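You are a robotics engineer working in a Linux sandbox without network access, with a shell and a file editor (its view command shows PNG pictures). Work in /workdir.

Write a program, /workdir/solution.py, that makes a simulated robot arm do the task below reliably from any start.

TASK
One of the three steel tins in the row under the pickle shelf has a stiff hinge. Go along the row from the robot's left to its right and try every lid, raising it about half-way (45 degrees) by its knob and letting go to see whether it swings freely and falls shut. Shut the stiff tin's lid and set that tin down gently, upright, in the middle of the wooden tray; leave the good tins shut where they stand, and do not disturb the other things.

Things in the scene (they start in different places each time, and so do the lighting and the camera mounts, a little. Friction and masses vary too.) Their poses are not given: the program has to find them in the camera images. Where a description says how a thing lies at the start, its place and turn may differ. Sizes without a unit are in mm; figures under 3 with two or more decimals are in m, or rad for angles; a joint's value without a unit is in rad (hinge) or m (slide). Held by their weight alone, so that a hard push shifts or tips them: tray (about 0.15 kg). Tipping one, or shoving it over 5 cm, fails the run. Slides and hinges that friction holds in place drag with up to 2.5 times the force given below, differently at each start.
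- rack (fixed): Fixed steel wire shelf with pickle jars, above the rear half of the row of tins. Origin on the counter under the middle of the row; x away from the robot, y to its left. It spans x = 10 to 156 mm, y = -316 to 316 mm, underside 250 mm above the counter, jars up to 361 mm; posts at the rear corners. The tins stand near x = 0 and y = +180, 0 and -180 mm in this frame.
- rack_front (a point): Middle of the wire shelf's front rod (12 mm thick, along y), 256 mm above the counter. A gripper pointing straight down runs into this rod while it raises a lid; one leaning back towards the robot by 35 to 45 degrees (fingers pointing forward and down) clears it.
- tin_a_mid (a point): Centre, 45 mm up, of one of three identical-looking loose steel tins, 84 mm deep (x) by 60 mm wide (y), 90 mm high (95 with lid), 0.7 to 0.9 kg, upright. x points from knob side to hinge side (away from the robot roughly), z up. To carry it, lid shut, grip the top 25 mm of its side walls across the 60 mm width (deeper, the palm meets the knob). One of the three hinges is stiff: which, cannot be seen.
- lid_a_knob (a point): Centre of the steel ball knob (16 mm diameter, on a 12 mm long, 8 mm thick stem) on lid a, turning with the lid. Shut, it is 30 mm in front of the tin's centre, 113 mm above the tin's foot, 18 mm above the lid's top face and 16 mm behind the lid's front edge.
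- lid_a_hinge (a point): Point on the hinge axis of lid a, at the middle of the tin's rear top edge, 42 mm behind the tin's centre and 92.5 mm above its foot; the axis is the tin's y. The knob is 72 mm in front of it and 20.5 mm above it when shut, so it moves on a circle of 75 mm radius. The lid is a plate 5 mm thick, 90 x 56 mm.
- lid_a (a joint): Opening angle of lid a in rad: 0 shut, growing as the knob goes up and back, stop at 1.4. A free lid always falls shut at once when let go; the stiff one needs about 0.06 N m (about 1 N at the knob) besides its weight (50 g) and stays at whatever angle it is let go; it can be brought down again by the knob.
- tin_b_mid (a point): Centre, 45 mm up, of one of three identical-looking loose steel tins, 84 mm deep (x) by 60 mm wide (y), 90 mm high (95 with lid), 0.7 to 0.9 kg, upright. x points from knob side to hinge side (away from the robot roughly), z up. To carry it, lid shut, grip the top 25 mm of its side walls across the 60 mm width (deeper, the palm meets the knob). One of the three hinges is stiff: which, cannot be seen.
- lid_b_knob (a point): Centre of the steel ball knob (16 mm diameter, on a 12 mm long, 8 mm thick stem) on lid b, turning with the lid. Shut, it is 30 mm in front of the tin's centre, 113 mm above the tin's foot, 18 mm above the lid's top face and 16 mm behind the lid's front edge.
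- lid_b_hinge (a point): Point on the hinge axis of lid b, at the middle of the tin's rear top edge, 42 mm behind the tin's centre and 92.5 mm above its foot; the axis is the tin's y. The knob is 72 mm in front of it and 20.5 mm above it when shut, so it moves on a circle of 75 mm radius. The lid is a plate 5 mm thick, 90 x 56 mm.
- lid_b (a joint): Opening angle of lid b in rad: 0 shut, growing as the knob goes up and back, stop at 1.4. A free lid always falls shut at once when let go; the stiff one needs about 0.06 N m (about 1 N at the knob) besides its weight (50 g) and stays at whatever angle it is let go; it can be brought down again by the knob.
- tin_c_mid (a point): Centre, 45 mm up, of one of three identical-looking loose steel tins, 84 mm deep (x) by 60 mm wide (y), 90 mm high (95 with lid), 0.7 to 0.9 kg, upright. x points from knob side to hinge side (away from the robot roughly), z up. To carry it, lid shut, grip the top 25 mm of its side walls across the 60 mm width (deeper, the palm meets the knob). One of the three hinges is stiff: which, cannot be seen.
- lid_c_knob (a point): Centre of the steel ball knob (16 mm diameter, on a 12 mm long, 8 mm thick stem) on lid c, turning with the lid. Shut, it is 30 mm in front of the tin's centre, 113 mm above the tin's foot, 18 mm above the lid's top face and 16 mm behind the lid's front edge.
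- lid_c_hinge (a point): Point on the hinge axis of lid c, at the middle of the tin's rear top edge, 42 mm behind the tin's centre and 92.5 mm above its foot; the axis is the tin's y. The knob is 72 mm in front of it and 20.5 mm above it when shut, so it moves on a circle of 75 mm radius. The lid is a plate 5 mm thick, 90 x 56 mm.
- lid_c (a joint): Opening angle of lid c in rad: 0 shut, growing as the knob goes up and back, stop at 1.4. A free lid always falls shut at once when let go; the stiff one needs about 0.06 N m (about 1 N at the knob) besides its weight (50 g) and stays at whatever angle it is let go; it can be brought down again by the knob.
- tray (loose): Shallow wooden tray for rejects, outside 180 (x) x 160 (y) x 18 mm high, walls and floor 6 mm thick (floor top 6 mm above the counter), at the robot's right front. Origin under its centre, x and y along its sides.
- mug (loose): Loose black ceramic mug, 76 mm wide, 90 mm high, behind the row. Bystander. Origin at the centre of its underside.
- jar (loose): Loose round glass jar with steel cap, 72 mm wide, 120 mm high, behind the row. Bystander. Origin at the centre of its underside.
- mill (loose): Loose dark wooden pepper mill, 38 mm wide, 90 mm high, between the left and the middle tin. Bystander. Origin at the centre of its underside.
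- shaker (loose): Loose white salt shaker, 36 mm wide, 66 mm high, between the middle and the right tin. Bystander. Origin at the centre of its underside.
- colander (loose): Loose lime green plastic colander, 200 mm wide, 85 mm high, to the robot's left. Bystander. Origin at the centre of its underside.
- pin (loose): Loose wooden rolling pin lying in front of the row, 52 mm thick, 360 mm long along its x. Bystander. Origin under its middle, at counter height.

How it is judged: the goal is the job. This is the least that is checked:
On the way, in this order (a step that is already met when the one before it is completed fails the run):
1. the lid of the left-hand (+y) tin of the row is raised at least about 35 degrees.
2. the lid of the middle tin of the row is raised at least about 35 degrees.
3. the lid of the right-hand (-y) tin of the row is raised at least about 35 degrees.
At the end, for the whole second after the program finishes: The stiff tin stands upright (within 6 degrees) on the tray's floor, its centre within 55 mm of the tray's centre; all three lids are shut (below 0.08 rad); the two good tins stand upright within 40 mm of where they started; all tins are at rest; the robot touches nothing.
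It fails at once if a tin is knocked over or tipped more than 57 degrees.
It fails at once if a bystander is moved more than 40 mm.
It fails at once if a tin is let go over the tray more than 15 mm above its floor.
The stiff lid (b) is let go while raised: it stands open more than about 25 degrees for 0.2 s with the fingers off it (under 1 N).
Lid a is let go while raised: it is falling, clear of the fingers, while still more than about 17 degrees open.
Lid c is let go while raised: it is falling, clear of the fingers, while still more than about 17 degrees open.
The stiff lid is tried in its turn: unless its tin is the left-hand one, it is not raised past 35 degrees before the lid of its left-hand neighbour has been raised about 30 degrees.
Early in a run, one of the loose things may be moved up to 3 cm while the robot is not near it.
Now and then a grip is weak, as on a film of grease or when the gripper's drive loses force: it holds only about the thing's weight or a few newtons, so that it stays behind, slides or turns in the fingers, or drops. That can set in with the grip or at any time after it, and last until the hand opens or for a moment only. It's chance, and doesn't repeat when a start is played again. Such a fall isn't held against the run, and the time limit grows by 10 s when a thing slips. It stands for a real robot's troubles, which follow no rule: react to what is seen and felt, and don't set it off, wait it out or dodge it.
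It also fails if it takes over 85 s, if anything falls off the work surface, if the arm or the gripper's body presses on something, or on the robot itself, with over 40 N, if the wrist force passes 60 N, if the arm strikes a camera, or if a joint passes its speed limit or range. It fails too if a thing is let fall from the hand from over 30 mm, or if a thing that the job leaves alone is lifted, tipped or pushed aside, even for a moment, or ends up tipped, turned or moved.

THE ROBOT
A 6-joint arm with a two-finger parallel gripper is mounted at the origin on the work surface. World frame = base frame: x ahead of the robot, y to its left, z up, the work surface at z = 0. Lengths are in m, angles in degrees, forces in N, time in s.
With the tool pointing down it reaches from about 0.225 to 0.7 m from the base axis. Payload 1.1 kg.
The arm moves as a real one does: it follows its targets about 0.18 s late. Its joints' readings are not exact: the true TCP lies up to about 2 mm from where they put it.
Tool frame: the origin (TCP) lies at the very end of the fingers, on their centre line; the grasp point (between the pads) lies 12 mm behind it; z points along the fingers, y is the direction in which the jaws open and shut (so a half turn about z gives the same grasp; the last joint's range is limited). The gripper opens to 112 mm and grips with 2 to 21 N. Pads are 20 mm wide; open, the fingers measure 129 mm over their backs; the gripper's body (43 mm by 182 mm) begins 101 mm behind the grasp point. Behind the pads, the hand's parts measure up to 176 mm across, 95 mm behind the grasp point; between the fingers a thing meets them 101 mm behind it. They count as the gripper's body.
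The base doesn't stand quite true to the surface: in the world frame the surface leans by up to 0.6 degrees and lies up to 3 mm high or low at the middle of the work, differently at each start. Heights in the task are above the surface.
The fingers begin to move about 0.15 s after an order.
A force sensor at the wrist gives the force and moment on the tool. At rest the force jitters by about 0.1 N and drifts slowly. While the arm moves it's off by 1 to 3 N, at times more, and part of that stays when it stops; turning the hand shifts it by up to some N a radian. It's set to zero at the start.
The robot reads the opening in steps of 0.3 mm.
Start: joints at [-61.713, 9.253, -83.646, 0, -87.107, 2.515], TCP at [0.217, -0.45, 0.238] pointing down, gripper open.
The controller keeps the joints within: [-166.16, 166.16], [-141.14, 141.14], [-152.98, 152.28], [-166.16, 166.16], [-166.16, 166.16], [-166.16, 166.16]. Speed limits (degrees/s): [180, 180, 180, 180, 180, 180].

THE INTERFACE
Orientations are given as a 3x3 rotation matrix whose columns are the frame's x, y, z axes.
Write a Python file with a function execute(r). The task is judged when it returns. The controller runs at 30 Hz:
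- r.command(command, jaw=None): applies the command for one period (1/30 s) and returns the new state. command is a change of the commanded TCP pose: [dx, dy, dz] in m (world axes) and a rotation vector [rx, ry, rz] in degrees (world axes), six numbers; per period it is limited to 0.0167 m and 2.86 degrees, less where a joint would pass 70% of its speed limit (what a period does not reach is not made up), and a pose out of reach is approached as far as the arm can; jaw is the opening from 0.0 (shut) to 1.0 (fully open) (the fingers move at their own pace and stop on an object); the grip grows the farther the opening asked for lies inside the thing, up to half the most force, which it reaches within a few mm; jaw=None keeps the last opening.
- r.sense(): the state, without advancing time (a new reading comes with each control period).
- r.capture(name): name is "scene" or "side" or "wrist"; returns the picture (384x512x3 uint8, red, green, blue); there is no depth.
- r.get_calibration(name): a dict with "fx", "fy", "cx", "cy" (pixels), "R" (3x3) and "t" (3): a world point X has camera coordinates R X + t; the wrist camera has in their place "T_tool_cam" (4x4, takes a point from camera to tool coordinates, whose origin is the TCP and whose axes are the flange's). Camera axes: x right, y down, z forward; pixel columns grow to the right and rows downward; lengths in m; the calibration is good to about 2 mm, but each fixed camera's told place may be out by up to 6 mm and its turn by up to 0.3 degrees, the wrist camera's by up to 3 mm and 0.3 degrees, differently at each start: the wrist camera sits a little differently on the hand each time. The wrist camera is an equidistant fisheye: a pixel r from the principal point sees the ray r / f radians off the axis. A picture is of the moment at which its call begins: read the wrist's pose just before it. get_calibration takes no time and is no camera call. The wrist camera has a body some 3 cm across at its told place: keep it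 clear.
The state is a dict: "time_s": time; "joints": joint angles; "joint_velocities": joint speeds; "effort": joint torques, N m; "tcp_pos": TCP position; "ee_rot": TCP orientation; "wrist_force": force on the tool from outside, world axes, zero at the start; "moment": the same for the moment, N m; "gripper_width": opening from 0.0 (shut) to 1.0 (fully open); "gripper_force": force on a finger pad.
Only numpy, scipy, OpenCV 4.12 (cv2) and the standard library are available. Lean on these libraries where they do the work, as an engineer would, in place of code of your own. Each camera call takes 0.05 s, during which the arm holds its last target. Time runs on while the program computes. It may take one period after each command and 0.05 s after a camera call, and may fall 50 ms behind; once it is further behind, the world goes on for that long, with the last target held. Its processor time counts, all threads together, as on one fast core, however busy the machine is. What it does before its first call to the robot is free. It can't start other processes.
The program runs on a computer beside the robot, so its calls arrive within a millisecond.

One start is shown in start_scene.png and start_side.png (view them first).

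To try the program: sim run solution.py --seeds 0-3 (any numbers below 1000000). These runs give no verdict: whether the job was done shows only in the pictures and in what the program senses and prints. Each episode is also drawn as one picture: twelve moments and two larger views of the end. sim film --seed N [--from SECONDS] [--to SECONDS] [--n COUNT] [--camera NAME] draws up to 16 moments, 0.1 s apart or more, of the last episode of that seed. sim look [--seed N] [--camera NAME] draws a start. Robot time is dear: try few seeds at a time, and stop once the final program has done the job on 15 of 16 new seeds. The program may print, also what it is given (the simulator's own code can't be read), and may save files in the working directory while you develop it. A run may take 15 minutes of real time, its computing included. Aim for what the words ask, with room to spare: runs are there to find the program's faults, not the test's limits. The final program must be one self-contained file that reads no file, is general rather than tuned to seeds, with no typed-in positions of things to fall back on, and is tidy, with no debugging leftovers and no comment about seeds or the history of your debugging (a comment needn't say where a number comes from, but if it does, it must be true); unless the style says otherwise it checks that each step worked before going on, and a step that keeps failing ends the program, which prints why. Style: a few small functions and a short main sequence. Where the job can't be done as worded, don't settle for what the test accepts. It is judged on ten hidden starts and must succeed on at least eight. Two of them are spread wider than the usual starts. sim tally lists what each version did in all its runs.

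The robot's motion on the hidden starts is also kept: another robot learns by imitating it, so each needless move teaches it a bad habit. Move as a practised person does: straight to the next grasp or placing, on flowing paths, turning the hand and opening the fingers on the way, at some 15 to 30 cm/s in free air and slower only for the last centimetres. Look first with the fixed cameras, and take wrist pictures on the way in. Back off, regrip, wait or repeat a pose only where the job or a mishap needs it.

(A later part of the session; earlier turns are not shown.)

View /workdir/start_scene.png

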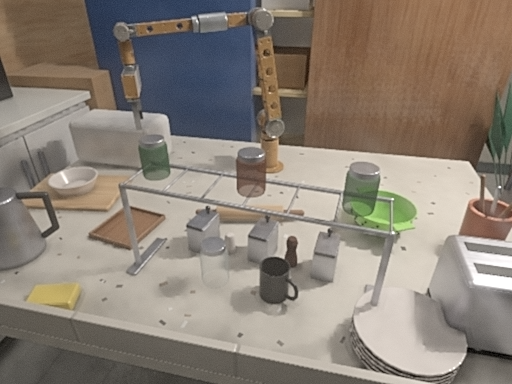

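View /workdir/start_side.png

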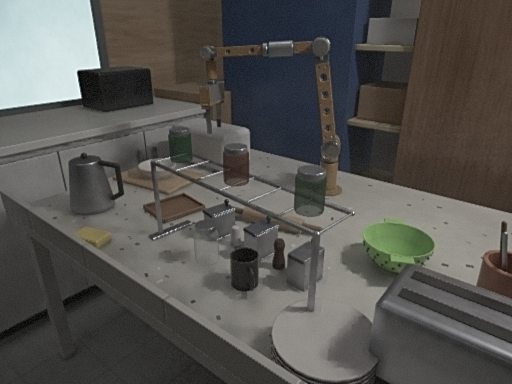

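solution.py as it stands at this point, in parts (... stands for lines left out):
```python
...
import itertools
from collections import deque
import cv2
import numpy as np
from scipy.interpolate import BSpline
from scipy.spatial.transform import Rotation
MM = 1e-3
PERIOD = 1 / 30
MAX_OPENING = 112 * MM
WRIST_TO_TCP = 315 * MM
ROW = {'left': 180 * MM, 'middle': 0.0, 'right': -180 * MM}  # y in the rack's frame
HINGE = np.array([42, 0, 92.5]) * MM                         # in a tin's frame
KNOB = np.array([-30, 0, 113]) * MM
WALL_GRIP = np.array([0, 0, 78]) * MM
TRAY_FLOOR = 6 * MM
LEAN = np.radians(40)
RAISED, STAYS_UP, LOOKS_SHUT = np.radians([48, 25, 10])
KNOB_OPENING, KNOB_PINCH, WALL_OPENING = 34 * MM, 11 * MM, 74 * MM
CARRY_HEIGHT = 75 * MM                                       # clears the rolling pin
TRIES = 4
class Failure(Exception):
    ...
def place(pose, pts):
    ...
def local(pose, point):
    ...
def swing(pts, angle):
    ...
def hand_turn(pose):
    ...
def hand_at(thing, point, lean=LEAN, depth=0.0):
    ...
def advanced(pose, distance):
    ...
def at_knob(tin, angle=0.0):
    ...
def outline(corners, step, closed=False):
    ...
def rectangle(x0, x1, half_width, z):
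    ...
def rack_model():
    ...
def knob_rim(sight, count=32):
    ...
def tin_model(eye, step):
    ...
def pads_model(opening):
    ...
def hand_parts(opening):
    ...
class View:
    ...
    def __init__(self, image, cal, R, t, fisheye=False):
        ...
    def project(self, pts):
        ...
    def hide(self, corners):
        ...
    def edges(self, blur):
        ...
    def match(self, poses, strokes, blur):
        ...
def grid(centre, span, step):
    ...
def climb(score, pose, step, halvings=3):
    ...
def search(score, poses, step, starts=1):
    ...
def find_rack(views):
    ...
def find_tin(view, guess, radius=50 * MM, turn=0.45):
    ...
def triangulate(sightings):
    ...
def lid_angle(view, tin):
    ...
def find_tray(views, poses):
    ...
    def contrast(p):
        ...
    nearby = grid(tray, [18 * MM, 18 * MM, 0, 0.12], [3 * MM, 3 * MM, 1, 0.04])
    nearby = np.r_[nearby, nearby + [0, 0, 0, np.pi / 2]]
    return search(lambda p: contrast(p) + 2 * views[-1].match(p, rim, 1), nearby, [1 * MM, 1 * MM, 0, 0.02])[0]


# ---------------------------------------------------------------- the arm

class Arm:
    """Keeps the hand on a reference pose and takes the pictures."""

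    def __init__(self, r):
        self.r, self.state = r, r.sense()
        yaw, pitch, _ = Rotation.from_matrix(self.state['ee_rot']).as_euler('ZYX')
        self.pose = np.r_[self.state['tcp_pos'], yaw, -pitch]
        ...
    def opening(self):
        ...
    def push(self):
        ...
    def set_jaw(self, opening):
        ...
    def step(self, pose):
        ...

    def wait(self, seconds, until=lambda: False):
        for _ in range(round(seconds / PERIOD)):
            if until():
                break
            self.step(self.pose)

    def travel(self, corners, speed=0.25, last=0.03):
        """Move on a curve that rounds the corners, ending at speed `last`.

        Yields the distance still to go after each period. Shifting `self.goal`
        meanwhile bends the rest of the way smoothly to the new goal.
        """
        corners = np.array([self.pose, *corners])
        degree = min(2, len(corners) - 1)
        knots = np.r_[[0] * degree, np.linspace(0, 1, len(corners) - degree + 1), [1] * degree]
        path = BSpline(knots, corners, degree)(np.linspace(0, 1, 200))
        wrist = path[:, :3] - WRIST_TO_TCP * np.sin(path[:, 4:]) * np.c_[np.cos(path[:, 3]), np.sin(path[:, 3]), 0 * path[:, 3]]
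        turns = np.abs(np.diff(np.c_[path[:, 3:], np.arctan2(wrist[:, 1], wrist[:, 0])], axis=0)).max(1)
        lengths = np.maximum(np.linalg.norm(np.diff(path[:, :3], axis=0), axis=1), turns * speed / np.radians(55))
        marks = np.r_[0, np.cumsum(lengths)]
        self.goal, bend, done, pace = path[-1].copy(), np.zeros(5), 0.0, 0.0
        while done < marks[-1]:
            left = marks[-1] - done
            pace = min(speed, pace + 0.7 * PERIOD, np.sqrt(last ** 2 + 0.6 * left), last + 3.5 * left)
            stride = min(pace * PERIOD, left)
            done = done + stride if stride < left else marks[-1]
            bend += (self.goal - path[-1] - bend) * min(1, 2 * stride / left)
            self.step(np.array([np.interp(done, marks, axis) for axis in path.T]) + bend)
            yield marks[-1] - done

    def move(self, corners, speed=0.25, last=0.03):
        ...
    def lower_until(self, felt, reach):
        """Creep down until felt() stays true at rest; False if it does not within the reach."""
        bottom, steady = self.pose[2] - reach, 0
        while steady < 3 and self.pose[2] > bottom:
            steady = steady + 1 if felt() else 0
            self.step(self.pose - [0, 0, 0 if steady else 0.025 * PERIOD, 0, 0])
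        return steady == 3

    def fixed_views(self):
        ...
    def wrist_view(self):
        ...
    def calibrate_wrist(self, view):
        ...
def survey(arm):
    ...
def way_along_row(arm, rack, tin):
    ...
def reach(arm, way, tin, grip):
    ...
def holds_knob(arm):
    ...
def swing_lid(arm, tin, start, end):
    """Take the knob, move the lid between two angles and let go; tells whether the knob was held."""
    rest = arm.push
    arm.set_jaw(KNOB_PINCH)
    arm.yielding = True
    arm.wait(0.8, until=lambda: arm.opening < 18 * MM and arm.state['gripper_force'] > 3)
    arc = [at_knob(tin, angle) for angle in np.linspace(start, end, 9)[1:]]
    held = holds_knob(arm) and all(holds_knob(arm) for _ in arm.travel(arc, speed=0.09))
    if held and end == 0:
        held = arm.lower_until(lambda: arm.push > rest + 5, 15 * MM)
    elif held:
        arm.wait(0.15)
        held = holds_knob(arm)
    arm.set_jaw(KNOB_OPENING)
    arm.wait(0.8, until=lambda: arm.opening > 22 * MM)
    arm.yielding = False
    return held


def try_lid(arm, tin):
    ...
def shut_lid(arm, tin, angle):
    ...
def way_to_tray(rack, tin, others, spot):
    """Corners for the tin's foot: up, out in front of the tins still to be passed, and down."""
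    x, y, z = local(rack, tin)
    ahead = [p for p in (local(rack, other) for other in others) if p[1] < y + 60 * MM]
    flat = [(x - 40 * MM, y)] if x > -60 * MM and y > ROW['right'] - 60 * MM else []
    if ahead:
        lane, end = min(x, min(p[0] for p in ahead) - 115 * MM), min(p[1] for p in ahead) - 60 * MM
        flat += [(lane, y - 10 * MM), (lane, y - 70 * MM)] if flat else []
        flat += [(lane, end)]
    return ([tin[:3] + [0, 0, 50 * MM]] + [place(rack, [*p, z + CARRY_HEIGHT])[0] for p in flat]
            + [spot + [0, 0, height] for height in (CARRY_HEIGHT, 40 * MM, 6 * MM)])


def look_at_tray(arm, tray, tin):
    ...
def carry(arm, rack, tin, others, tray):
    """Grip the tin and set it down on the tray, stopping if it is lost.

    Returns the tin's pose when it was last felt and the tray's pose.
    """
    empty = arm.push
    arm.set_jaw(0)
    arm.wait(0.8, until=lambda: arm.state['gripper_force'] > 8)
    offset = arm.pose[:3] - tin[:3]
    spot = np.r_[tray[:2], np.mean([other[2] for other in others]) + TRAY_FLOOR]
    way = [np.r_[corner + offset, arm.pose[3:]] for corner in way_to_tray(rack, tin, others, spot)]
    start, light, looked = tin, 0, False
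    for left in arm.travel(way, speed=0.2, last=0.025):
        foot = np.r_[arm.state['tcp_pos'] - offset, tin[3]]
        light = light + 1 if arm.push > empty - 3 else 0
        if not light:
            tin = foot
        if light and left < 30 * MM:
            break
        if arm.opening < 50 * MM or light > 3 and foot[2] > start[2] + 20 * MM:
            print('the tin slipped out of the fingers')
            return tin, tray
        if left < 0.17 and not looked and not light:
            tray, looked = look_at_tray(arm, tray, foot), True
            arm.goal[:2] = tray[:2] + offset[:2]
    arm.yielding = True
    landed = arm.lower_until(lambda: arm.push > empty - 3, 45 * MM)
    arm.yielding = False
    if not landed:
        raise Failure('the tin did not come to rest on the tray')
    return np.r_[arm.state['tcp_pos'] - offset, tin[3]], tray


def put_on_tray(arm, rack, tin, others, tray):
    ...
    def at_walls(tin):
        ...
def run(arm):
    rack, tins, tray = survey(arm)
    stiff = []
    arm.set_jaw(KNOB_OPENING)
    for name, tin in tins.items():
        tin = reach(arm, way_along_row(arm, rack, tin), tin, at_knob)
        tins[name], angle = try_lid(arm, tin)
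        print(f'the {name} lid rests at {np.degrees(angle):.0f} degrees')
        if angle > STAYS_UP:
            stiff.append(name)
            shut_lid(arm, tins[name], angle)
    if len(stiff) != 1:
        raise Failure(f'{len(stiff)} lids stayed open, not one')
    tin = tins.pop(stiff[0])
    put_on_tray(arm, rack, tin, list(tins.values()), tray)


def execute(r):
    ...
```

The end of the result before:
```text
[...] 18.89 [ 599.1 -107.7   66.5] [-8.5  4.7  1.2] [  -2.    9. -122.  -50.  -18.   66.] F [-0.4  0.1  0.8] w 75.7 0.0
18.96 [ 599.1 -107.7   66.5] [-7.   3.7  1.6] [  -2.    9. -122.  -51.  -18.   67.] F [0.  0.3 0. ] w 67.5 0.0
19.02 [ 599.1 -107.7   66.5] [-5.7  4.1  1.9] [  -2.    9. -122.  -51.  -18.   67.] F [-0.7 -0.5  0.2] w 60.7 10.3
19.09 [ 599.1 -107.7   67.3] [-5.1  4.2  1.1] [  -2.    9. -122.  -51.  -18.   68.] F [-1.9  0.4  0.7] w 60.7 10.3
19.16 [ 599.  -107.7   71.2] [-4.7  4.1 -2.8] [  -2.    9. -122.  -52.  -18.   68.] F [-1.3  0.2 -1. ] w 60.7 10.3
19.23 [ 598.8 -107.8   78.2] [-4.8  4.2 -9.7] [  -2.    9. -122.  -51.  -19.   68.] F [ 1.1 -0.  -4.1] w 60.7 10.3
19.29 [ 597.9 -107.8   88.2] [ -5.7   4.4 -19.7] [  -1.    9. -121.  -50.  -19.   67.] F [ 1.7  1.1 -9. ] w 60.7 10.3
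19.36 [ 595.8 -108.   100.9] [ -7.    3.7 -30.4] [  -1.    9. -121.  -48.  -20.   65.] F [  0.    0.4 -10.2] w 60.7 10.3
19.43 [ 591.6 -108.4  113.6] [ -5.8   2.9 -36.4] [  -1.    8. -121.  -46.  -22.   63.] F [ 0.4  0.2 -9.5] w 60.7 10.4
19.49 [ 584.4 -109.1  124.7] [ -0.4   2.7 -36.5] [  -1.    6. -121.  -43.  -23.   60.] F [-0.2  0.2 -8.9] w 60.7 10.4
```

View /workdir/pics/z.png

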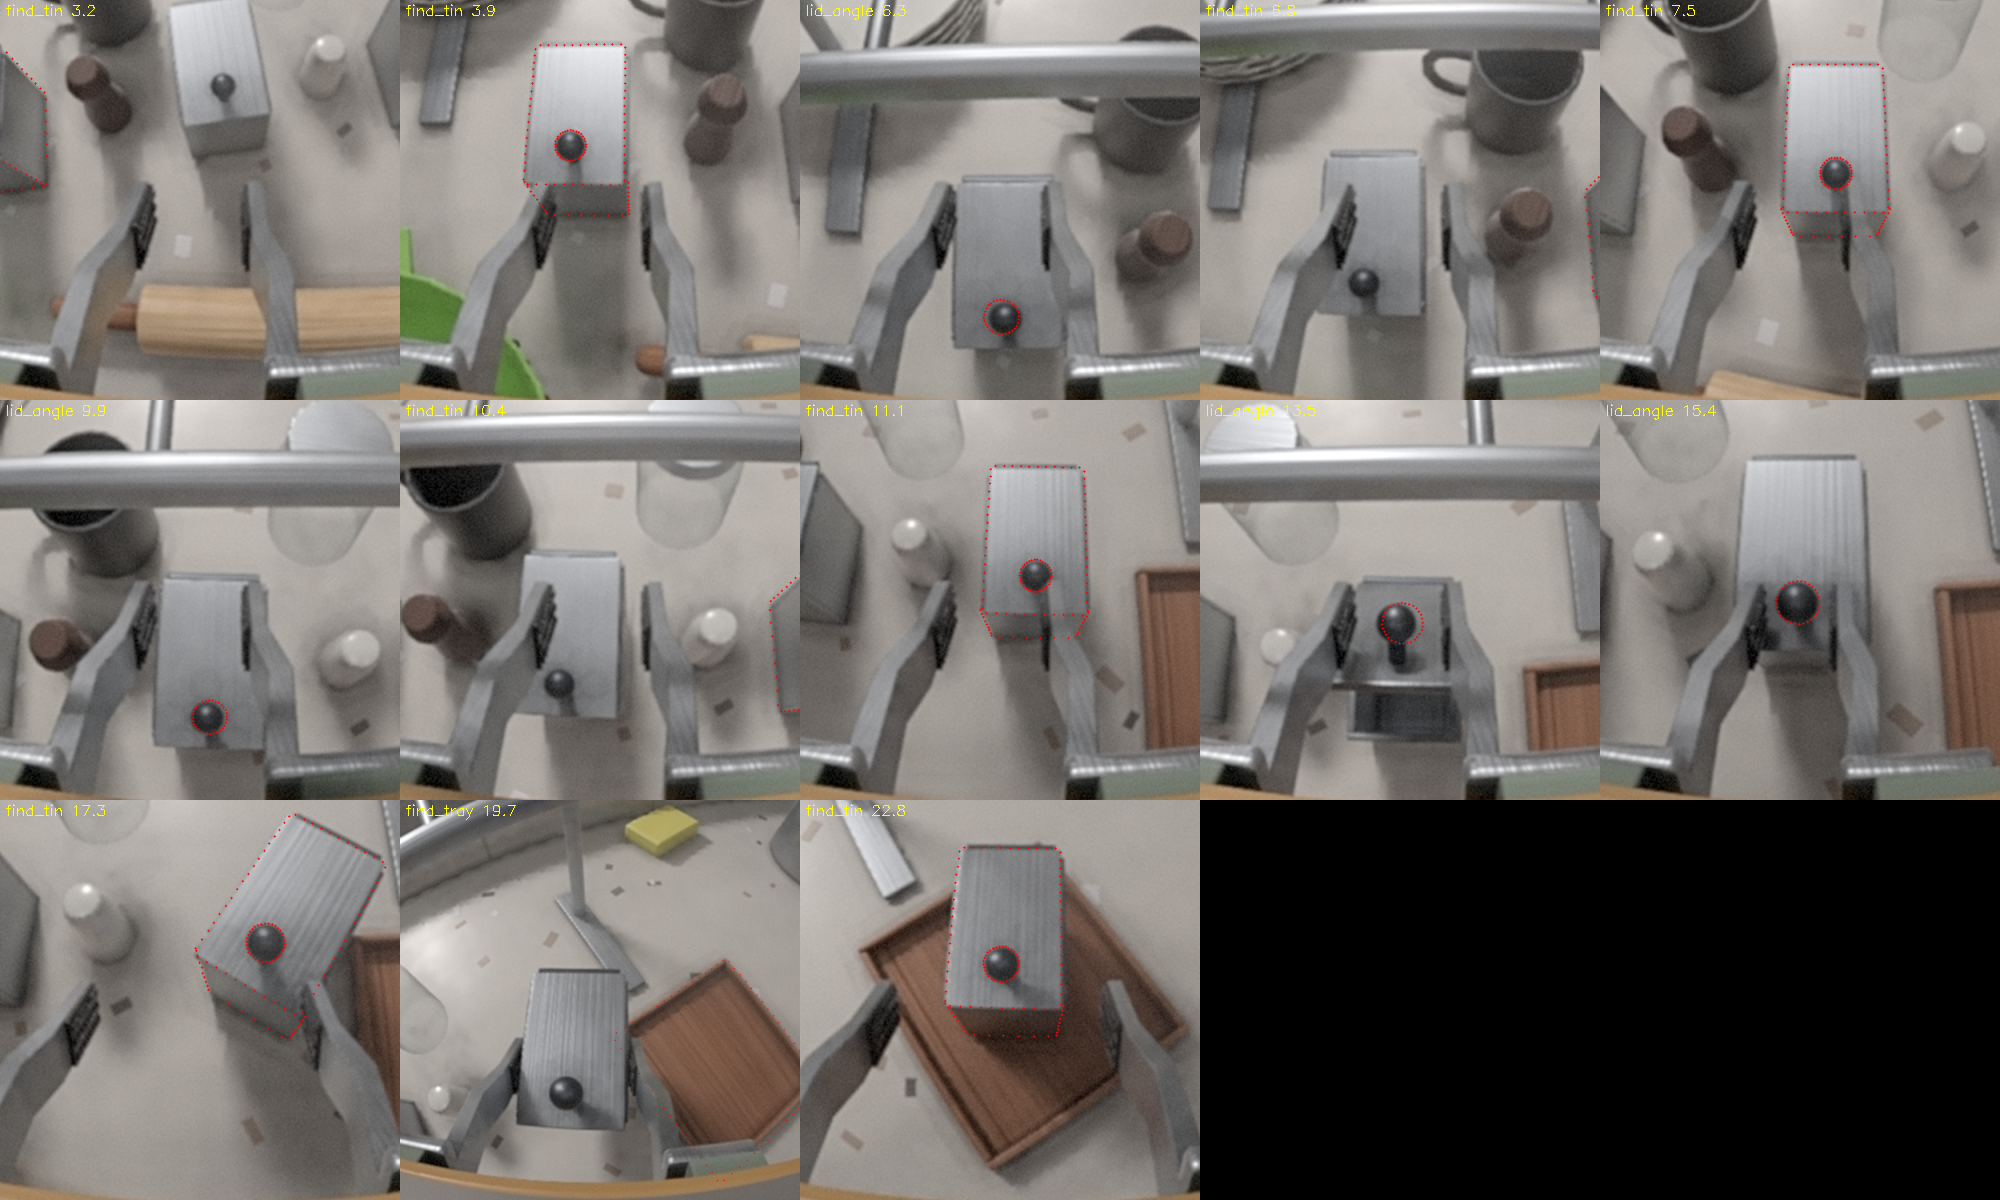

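```bash
cd /workdir; python3 show.py 0 16.5 24 3
```

View /workdir/pics/z.png

```text
find_rack 0.0 0.146 [0.473 0.096 0.    0.015]
find_tray 0.0 0.068 [ 0.4382 -0.3335  0.     -0.1742]
find_tin 3.09 0.021 [0.4577 0.277  0.     0.155 ]
find_tin 3.77 0.02 [0.4579 0.277  0.     0.1225]
lid_angle 6.19 0.002 5.25
find_tin 6.67 0.029 [0.4732 0.0956 0.     0.035 ]
find_tin 7.39 0.024 [0.4719 0.094  0.     0.0275]
lid_angle 9.78 0.004 46.5
lid_angle 11.69 0.005 5.25
find_tin 12.41 0.021 [ 0.4708 -0.0789  0.     -0.0725]
find_tin 13.09 0.023 [ 0.4697 -0.0811  0.     -0.065 ]
lid_angle 15.51 0.002 3.0000000000000004
find_tin 15.99 0.029 [ 0.4761  0.0926 -0.0025  0.0025]
find_tin 16.64 0.022 [ 0.4766  0.0943 -0.0025  0.01  ]
find_tray 20.43 0.036 [ 0.4595 -0.335   0.     -0.1742]
find_tin 23.84 0.063 [ 0.4659 -0.3391  0.0035  0.0057]
16.51 [415.5  69.7 157. ] [ 11.9 -32.4   5.2] [  15.  -30. -138.  -18.  -34.   28.] F [-1.9 -0.7  0.3] w 73.9 0.0
16.61 [415.1  90.7 146.8] [  5.4 -30.5  12.4] [  20.  -30. -139.  -23.  -35.   36.] F [-0.8 -0.6  1.4] w 73.9 0.0
16.76 [431.1  91.7 127.9] [-8.6 -7.9 18.4] [  25.  -28. -140.  -29.  -34.   44.] F [ 0.1 -0.4 -0.3] w 73.9 0.0
16.86 [445.6  92.8 110.8] [-14.8  -3.3  24.3] [  25.  -25. -140.  -32.  -31.   47.] F [-0.1  1.  -0.5] w 73.9 0.0
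16.96 [457.8  93.6  96.4] [-15.7  -1.3  24.2] [  24.  -21. -140.  -35.  -27.   50.] F [0.4 1.  0.8] w 73.9 0.0
17.06 [467.8  94.1  84.6] [-15.3  -0.9  20.2] [  23.  -18. -140.  -38.  -24.   53.] F [-0.1  1.1  0.8] w 73.9 0.0
17.16 [475.1  94.4  76. ] [-13.8  -1.2  14.5] [  22.  -14. -140.  -41.  -21.   56.] F [ 0.4  1.  -2.3] w 73.9 0.0
17.26 [480.1  94.5  70.2] [-10.7  -2.6  10.3] [  21.  -12. -140.  -45.  -19.   59.] F [ 0.2 -0.7 -2.1] w 73.9 0.0
17.36 [483.5  94.7  66.1] [-8.3 -2.2  7. ] [  21.  -10. -140.  -48.  -17.   62.] F [ 0.1 -0.6 -0.4] w 73.9 0.0
17.46 [485.5  94.7  63.7] [-6.1 -1.9  4.3] [  20.   -9. -140.  -50.  -16.   64.] F [-0.1 -0.3 -1. ] w 73.9 0.0
17.56 [485.5  94.7  63.7] [-3.4 -1.6  1.4] [  20.   -8. -139.  -51.  -16.   65.] F [-0.5 -0.  -0.3] w 73.9 0.0
17.66 [485.5  94.7  63.7] [-1.6 -1.2  0.7] [  20.   -7. -139.  -52.  -15.   66.] F [ 0.1 -0.4 -0.3] w 67.5 0.0
17.76 [485.5  94.7  63.7] [-0.9 -0.3  0.6] [  20.   -7. -139.  -52.  -15.   66.] F [-2.1 -0.1  1.7] w 60.2 10.5
17.86 [485.5  94.7  68.4] [-0.6 -0.2 -4. ] [  20.   -7. -139.  -52.  -15.   66.] F [-1.2  0.1 -0.1] w 60.2 10.5
17.96 [484.9  94.7  80. ] [ -1.9  -1.  -15.6] [  20.   -7. -139.  -50.  -16.   64.] F [ 0.7  0.4 -6.4] w 60.2 10.5
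18.06 [482.2  94.7  98.1] [ -4.7  -4.2 -31.6] [  20.   -8. -139.  -46.  -18.   60.] F [ -0.9  -0.  -10.7] w 60.2 10.5
18.16 [474.9  94.5 116.6] [ -0.2  -8.  -37.7] [  20.  -10. -138.  -41.  -20.   55.] F [ 1.8 -3.6 -9.7] w 60.2 10.5
18.26 [459.8  94.2 129.3] [ 11.2  -6.4 -31.3] [  21.  -13. -137.  -36.  -23.   50.] F [ 2.6  1.5 -9.3] w 60.2 10.5
18.36 [440.9  92.8 135.4] [ 20.4  -3.7 -20.6] [  22.  -17. -137.  -33.  -26.   48.] F [ 0.2  0.8 -8.3] w 60.2 10.5
18.46 [421.2  90.7 138.1] [ 26.1  -0.3 -10.6] [  24.  -21. -138.  -32.  -29.   47.] F [ 0.7  1.4 -7.5] w 60.2 10.5
18.56 [401.4  88.1 138.7] [26.9  1.9 -6.3] [  25.  -25. -140.  -31.  -32.   47.] F [ 1.1  0.8 -8.6] w 60.2 10.5
18.66 [382.2  82.7 138.7] [26.3  5.7 -4.4] [  27.  -29. -142.  -31.  -34.   47.] F [-0.6  1.5 -8.4] w 60.2 10.5
18.76 [367.   70.1 138.7] [22.9 13.8 -3.1] [  28.  -33. -144.  -30.  -37.   47.] F [-1.4  0.7 -9.1] w 60.2 10.5
18.86 [362.6  52.1 138.7] [12.1 21.6 -3. ] [  28.  -38. -146.  -28.  -39.   44.] F [-1.8  1.7 -8.5] w 60.2 10.5
18.96 [362.9  35.7 138.7] [ 3.8 23.2 -3.6] [  25.  -41. -147.  -24.  -39.   38.] F [ 0.   0.9 -8. ] w 60.2 10.5
19.06 [363.1  19.9 138.7] [ 0.3 23.4 -4. ] [  21.  -42. -147.  -20.  -39.   31.] F [ 0.1 -0.2 -8.4] w 60.2 10.5
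19.16 [363.3   4.4 138.7] [-1.2 23.7 -4.5] [  16.  -44. -148.  -15.  -39.   24.] F [ 0.8  0.1 -9.3] w 60.2 10.5
19.26 [363.6 -11.1 138.7] [-3.  24.1 -6.8] [  11.  -44. -148.  -10.  -38.   16.] F [ 0.4 -0.3 -7.6] w 60.2 10.5
19.36 [363.8 -26.8 138.7] [ -5.4  24.9 -10.1] [   6.  -44. -147.   -5.  -38.    7.] F [-0.6 -1.3 -9.2] w 60.2 10.5
19.46 [364.  -43.2 138.7] [-5.  26.5 -8.8] [   0.  -44. -147.    1.  -38.   -1.] F [-0.5  0.1 -9. ] w 60.2 10.5
19.56 [364.3 -60.6 138.7] [-3.5 28.4 -6.6] [  -5.  -43. -146.    7.  -39.  -10.] F [ 1.7  1.  -8.6] w 60.2 10.5
19.66 [365.1 -79.6 138.8] [-3.6 31.1 -5.8] [ -11.  -42. -145.   13.  -39.  -19.] F [ 0.2  0.4 -7.7] w 60.2 10.5
19.76 [367.  -99.5 138.9] [-4.4 33.1 -5.3] [ -17.  -40. -144.   19.  -40.  -28.] F [ 1.1  0.2 -7.6] w 60.2 10.5
19.86 [ 369.9 -119.3  139.2] [-5.6 32.2 -4.4] [ -23.  -38. -142.   24.  -41.  -37.] F [ 0.7  0.1 -8.7] w 60.2 10.5
19.96 [ 373.8 -138.9  139.5] [-6.3 31.9 -3.2] [ -29.  -35. -140.   28.  -42.  -45.] F [-2.1 -0.2 -7.7] w 60.2 10.5
20.06 [ 378.4 -158.3  139.9] [-7.  32.  -2.3] [ -33.  -32. -138.   32.  -43.  -51.] F [-0.3  0.6 -9.1] w 60.2 10.5
20.16 [ 383.9 -177.6  140.4] [-7.7 31.7 -1.5] [ -37.  -28. -136.   35.  -44.  -57.] F [-1.1 -0.3 -9.9] w 60.2 10.5
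20.26 [ 390.  -196.6  140.9] [-8.5 31.4 -1. ] [ -40.  -25. -134.   37.  -45.  -61.] F [ 0.2 -0.4 -9.1] w 60.2 10.5
20.36 [ 396.9 -215.4  141.6] [-9.3 30.9 -0.6] [ -43.  -21. -132.   39.  -46.  -65.] F [-0.9  0.6 -8.9] w 60.2 10.5
20.51 [ 404.3 -233.9  142.2] [-6.7 21.  -0. ] [ -46.  -17. -128.   40.  -46.  -69.] F [-0.4 -1.3 -7.4] w 60.2 10.5
20.61 [ 417.1 -252.7  142.8] [-13.1  25.5   0. ] [ -47.  -14. -126.   41.  -46.  -71.] F [-0.1  0.9 -7.7] w 60.2 10.5
20.71 [ 429.2 -271.4  143. ] [-15.5  30.1  -0.5] [ -47.  -11. -123.   42.  -47.  -72.] F [-2.1 -1.2 -9.8] w 60.2 10.5
20.81 [ 440.7 -290.1  142.6] [-15.   31.8   0.5] [ -48.   -7. -120.   42.  -47.  -73.] F [-0.2 -0.  -8.9] w 60.2 10.5
20.91 [ 451.5 -308.6  141.1] [-14.4  31.2   2. ] [ -48.   -4. -117.   43.  -47.  -74.] F [ 0.3  0.1 -7.5] w 60.2 10.5
21.01 [ 461.4 -326.7  136.9] [-13.4  30.6   4.8] [ -49.   -1. -114.   43.  -47.  -75.] F [-0.1  0.7 -8.9] w 60.2 10.5
21.11 [ 466.4 -334.8  122.6] [-8.3 20.4 15.5] [ -50.    3. -112.   43.  -47.  -76.] F [ 0.1 -0.5 -7.6] w 60.2 10.5
21.21 [ 467.3 -334.9  106.9] [-3.9  6.8 21.6] [ -50.    5. -110.   44.  -46.  -78.] F [ 2.4 -1.1 -7.9] w 60.2 10.5
21.31 [ 467.7 -334.9   95.4] [-2.5  2.8 18.7] [ -50.    7. -110.   46.  -45.  -79.] F [ -0.8   0.3 -10.6] w 60.2 10.5
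21.41 [ 467.8 -334.9   87.5] [ 1.   1.6 16.9] [ -50.    8. -110.   47.  -44.  -81.] F [-0.2  0.6 -8.6] w 60.2 10.5
21.51 [ 467.8 -334.9   82. ] [ 4.3  1.3 16.6] [ -50.    9. -110.   48.  -43.  -82.] F [ 0.8  1.4 -8. ] w 60.2 10.5
21.61 [ 467.9 -334.9   78.3] [ 4.8 -0.3 15.4] [ -50.    9. -111.   49.  -42.  -83.] F [-0.4  0.  -8.7] w 60.2 10.5
21.71 [ 467.9 -334.9   76.3] [ 4.8 -1.4 13.7] [ -50.   10. -111.   49.  -42.  -84.] F [ 0.2  0.2 -8.3] w 60.2 10.5
21.81 [ 467.9 -334.9   73.8] [ 4.6 -2.  13.4] [ -51.   10. -111.   50.  -42.  -84.] F [ 0.2 -0.1 -8.4] w 60.2 10.5
21.91 [ 467.9 -334.9   71.3] [ 4.5 -2.4 13.5] [ -51.   10. -111.   50.  -41.  -85.] F [ 0.1  0.3 -8.9] w 60.2 10.5
22.01 [ 467.9 -334.9   68.8] [ 4.5 -2.6 13.6] [ -51.   11. -111.   50.  -41.  -85.] F [ 0.   0.4 -8.9] w 60.2 10.5
22.11 [ 467.9 -334.9   66.3] [ 4.4 -2.6 13.5] [ -51.   11. -111.   51.  -41.  -85.] F [ 0.2 -0.5 -8.9] w 60.2 10.5
22.21 [ 467.9 -334.9   63.8] [ 4.4 -2.6 13.5] [ -51.   11. -111.   51.  -41.  -86.] F [ 0.1 -0.1 -8.8] w 60.2 10.5
22.31 [ 467.9 -334.9   61.3] [ 4.4 -2.6 13.4] [ -51.   11. -111.   51.  -41.  -86.] F [-0.5  0.3 -8.5] w 60.2 10.5
22.41 [ 467.9 -334.9   58.8] [ 4.5 -2.6 13.4] [ -51.   12. -111.   52.  -40.  -87.] F [-0.3  0.3 -8.4] w 60.2 10.5
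22.51 [ 467.9 -334.9   56.3] [ 4.5 -2.6 13.5] [ -51.   12. -112.   52.  -40.  -87.] F [-0.8  0.2 -6.5] w 60.2 10.5
22.61 [ 467.9 -334.9   53.8] [ 5.7 -3.1 15.6] [ -51.   12. -112.   52.  -40.  -87.] F [ 0.4  0.6 -4. ] w 60.2 10.5
22.71 [ 467.9 -334.9   52.1] [ 6.8 -3.4 16.7] [ -51.   12. -112.   53.  -40.  -88.] F [-1.2  1.6  0.7] w 60.2 10.5
22.81 [ 467.9 -334.9   52.1] [ 7.4 -4.  16.7] [ -51.   12. -111.   53.  -40.  -88.] F [-2.3  2.1  4. ] w 60.2 10.5
22.91 [ 467.9 -334.9   52.1] [ 7.8 -4.6 16.4] [ -51.   12. -111.   53.  -40.  -88.] F [0.2 1.7 3.4] w 60.7 1.3
23.01 [ 467.9 -334.9   52.1] [ 4.5 -7.2 12.3] [ -51.   13. -112.   53.  -39.  -89.] F [ 0.7 -0.5 -0.5] w 70.6 0.0
23.11 [ 466.7 -335.    54.1] [ 4.  -6.4  7.1] [ -51.   13. -112.   53.  -39.  -88.] F [-0.4  0.  -0.6] w 80.2 0.0
23.21 [ 461.9 -335.4   62.1] [ 7.7 -1.4 -2.5] [ -51.   13. -112.   52.  -40.  -88.] F [ 0.2 -0.1 -0.3] w 81.8 0.0
23.31 [ 453.5 -336.    76.1] [ 11.9   1.8 -12.5] [ -51.   12. -112.   52.  -41.  -87.] F [ 1.4 -0.3 -0.6] w 82.0 0.0
23.41 [ 442.4 -336.8   94.4] [ 15.9   2.1 -19.1] [ -52.   10. -112.   50.  -42.  -86.] F [ 0.8 -0.6 -0.7] w 82.0 0.0
23.51 [ 432.6 -337.5  110.8] [ 16.5   1.6 -19.6] [ -53.    8. -112.   49.  -44.  -85.] F [-0.5 -0.4 -0.5] w 82.0 0.0
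23.61 [ 424.4 -338.2  124.5] [ 15.1   1.1 -17.6] [ -54.    6. -112.   47.  -46.  -83.] F [0.2 0.1 0.1] w 82.0 0.0
23.71 [ 417.7 -338.7  135.6] [ 12.6   1.4 -15.5] [ -55.    4. -112.   46.  -48.  -82.] F [-0.2 -0.6  0.1] w 82.0 0.0
23.81 [ 412.8 -339.   143.8] [  9.4   2.1 -13.4] [ -56.    3. -112.   45.  -50.  -81.] F [ 0.1  0.9 -0.4] w 82.0 0.0
```

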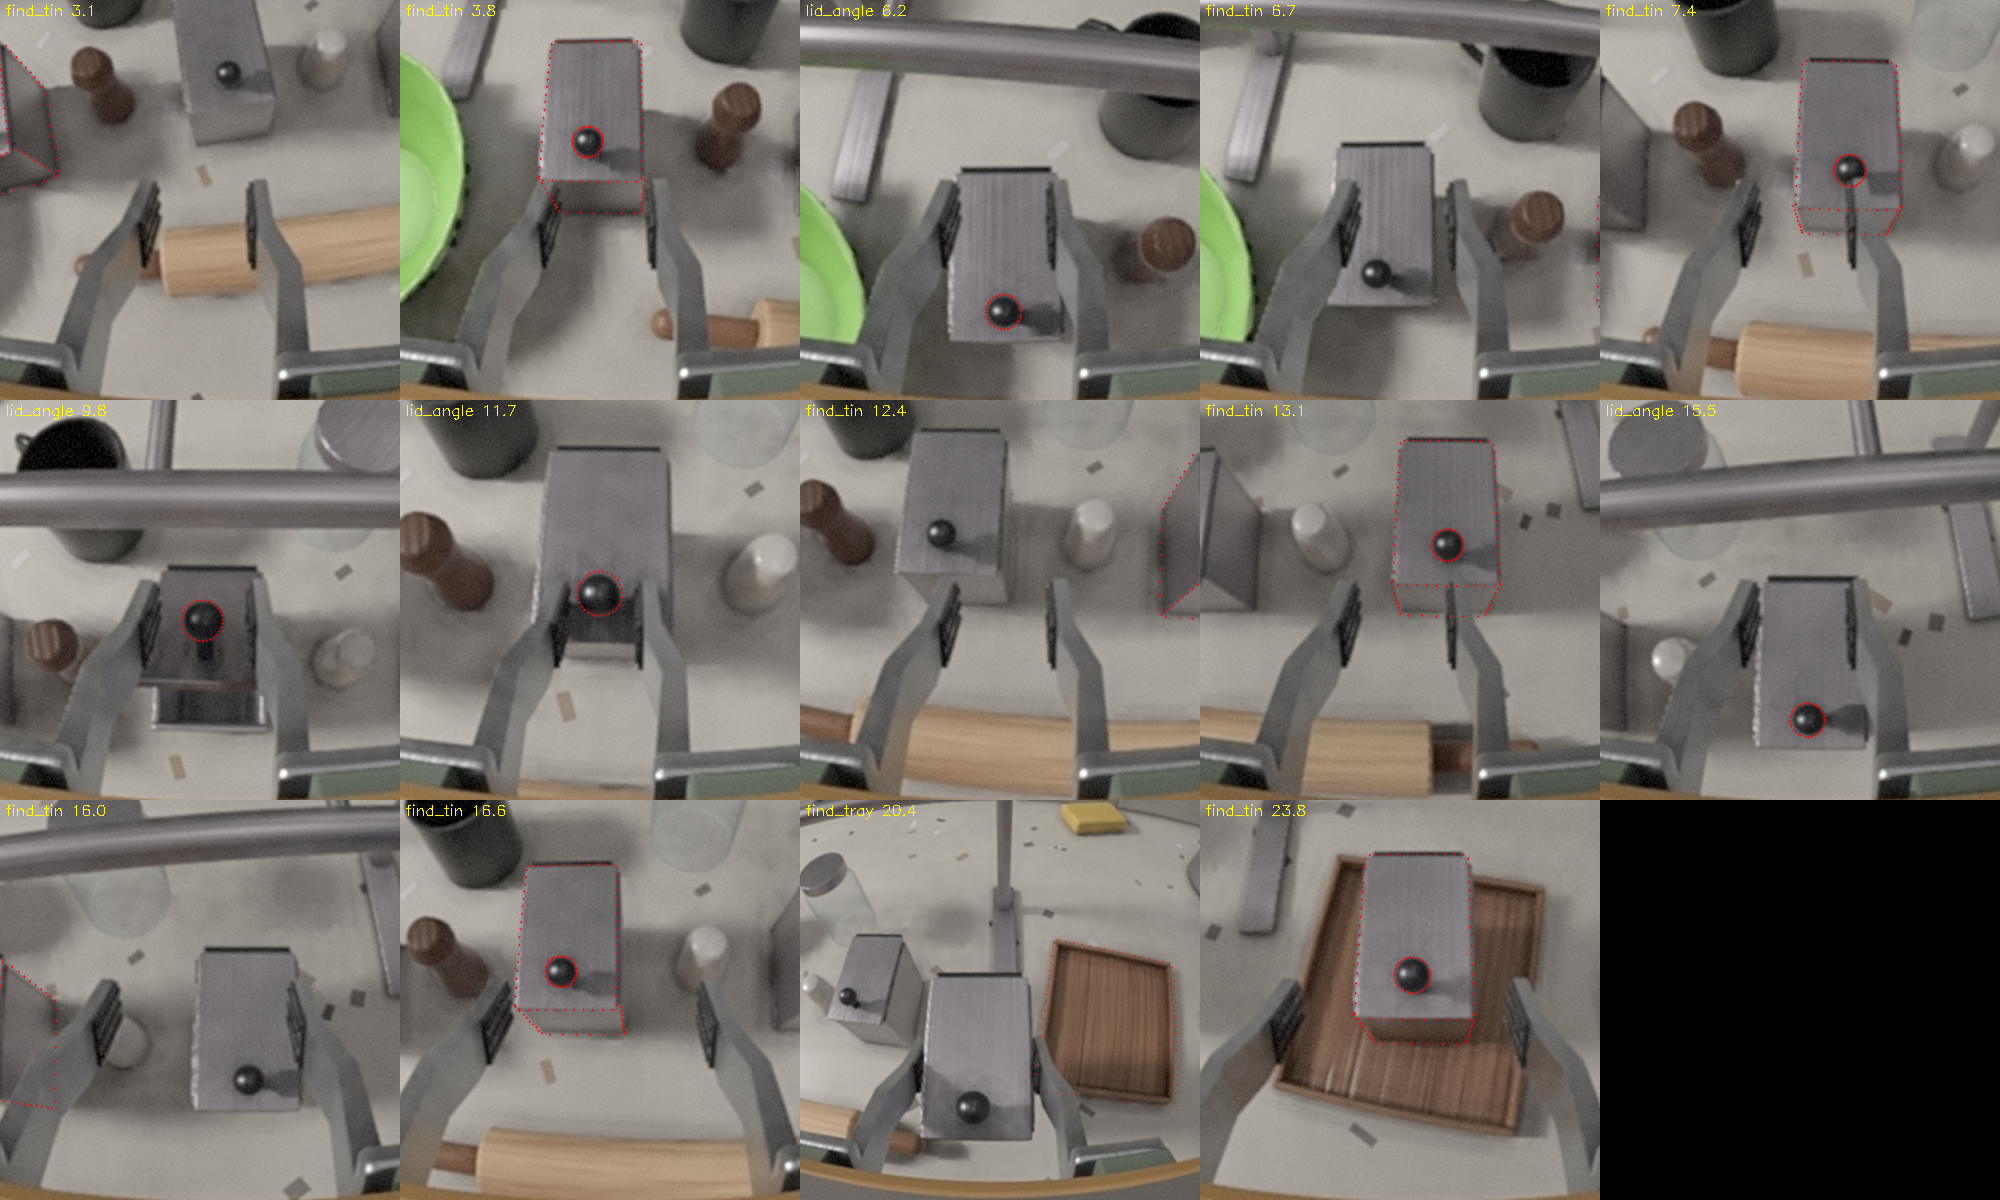

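```bash
cd /workdir; python3 - <<'E'
s=open('solution.py').read()
def rep(a,b):
    global s
    assert a in s,a
    s=s.replace(a,b)
i=s.index("        corners = np.array([self.pose, *corners])");j=s.index("        self.goal, bend")
s=s[:i]+"        path, marks = plan_path([self.pose, *corners], speed)\n"+s[j:]
rep('''class Arm:''','''def plan_path(corners, speed):
    """Hand poses on a curve that rounds the corners, and how far along it each one lies.

    Stretches on which the hand or the base turns quickly count as longer than they are.
    """
    degree = min(2, len(corners) - 1)
    knots = np.r_[[0] * degree, np.linspace(0, 1, len(corners) - degree + 1), [1] * degree]
    path = BSpline(knots, np.array(corners), degree)(np.linspace(0, 1, 200))
    x, y, _, yaw, lean = path.T
    behind = WRIST_TO_TCP * np.sin(lean)
    base = np.arctan2(y - behind * np.sin(yaw), x - behind * np.cos(yaw))
    turning = (np.abs(np.diff([yaw, lean, base])) / np.radians([[36], [36], [52]])).max(0)
    lengths = np.maximum(np.linalg.norm(np.diff(path[:, :3], axis=0), axis=1), turning * speed)
    return path, np.r_[0, np.cumsum(lengths)]


class Arm:''')
rep('''    def travel(''','''    def arrive(self, within):
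        self.wait(0.7, until=lambda: np.linalg.norm(self.state['tcp_pos'] - self.pose[:3]) < within)

    def travel(''')
rep('''    rest = arm.push
    arm.set_jaw(KNOB_PINCH)''','''    arm.arrive(8 * MM)
    rest = arm.push
    arm.set_jaw(KNOB_PINCH)''')
rep('''    arm.set_jaw(KNOB_OPENING)
    arm.wait(0.8, until=lambda: arm.opening > 22 * MM)''','''    arm.set_jaw(KNOB_OPENING)
    if arm.pose[2] < at_knob(tin)[2]:
        arm.move([at_knob(tin) + [0, 0, 2 * MM, 0, 0]])
    arm.wait(0.8, until=lambda: arm.opening > 22 * MM)''')
rep('''    empty = arm.push
''','''    arm.arrive(8 * MM)
    empty = arm.push
''')
rep("(CARRY_HEIGHT, 40 * MM, 6 * MM)","(CARRY_HEIGHT, 40 * MM, 0)")
rep("arm.lower_until(lambda: arm.push > empty - 3, 45 * MM)","arm.lower_until(lambda: arm.push > empty - 4, 40 * MM)")
rep("0 if steady else 0.025 * PERIOD","0 if steady else 0.03 * PERIOD")
rep("speed=0.2, last=0.025","speed=0.2")
open('solution.py','w').write(s)
E
mv f/* old/; cat solution.py rec.py > dev.py; sim run dev.py --seeds 4-11 | grep -v drawn
```

```text
seed 4: ran (22.02 s, 0.3 s of it while the program computed)
  peaks (forces smoothed over 0.04 s; joint_speed as a share of its limit): {'wrist_N': 8.86, 'joint_speed': 0.45}
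  printed:
    the left lid rests at 0 degrees
    the middle lid rests at 4 degrees
    the right lid rests at 47 degrees
    the stiff tin stands 10 mm from the tray's centre
    record 0
seed 5: ran (26.1 s, 0.28 s of it while the program computed)
  peaks (forces smoothed over 0.04 s; joint_speed as a share of its limit): {'wrist_N': 9.5, 'joint_speed': 0.69}
  printed:
    the left lid rests at 46 degrees
    the middle lid rests at 3 degrees
    the right lid rests at 1 degrees
    the stiff tin stands 9 mm from the tray's centre
    record 3
seed 6: ran (22.17 s, 0.26 s of it while the program computed)
  peaks (forces smoothed over 0.04 s; joint_speed as a share of its limit): {'wrist_N': 8.68, 'joint_speed': 0.62}
  printed:
    the left lid rests at 5 degrees
    the middle lid rests at 2 degrees
    the right lid rests at 47 degrees
    the stiff tin stands 9 mm from the tray's centre
    record 1
seed 7: ran (24.68 s, 0.27 s of it while the program computed)
  peaks (forces smoothed over 0.04 s; joint_speed as a share of its limit): {'wrist_N': 9.99, 'joint_speed': 0.69}
  printed:
    the left lid rests at 2 degrees
    the middle lid rests at 47 degrees
    the right lid rests at 2 degrees
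    the stiff tin stands 8 mm from the tray's centre
    record 2
seed 8: ran (22.43 s, 0.28 s of it while the program computed)
  peaks (forces smoothed over 0.04 s; joint_speed as a share of its limit): {'wrist_N': 9.94, 'joint_speed': 0.41}
  printed:
    the left lid rests at 3 degrees
    the middle lid rests at 4 degrees
    the right lid rests at 47 degrees
    the stiff tin stands 8 mm from the tray's centre
    record 5
seed 9: ran (24.28 s, 0.27 s of it while the program computed)
  peaks (forces smoothed over 0.04 s; joint_speed as a share of its limit): {'wrist_N': 9.05, 'joint_speed': 0.67}
  printed:
    the left lid rests at 2 degrees
    the middle lid rests at 46 degrees
    the right lid rests at 0 degrees
    the stiff tin stands 9 mm from the tray's centre
    record 6
seed 10: ran (22.17 s, 0.29 s of it while the program computed)
  peaks (forces smoothed over 0.04 s; joint_speed as a share of its limit): {'wrist_N': 8.93, 'joint_speed': 0.36}
  printed:
    the left lid rests at 4 degrees
    the middle lid rests at 0 degrees
    the right lid rests at 46 degrees
    the stiff tin stands 11 mm from the tray's centre
    record 4
seed 11: ran (26.41 s, 0.33 s of it while the program computed)
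  peaks (forces smoothed over 0.04 s; joint_speed as a share of its limit): {'wrist_N': 8.65, 'joint_speed': 0.52}
  printed:
    the left lid rests at 46 degrees
    the middle lid rests at 5 degrees
    the right lid rests at 5 degrees
    the stiff tin stands 6 mm from the tray's centre
    record 7
8 run
```

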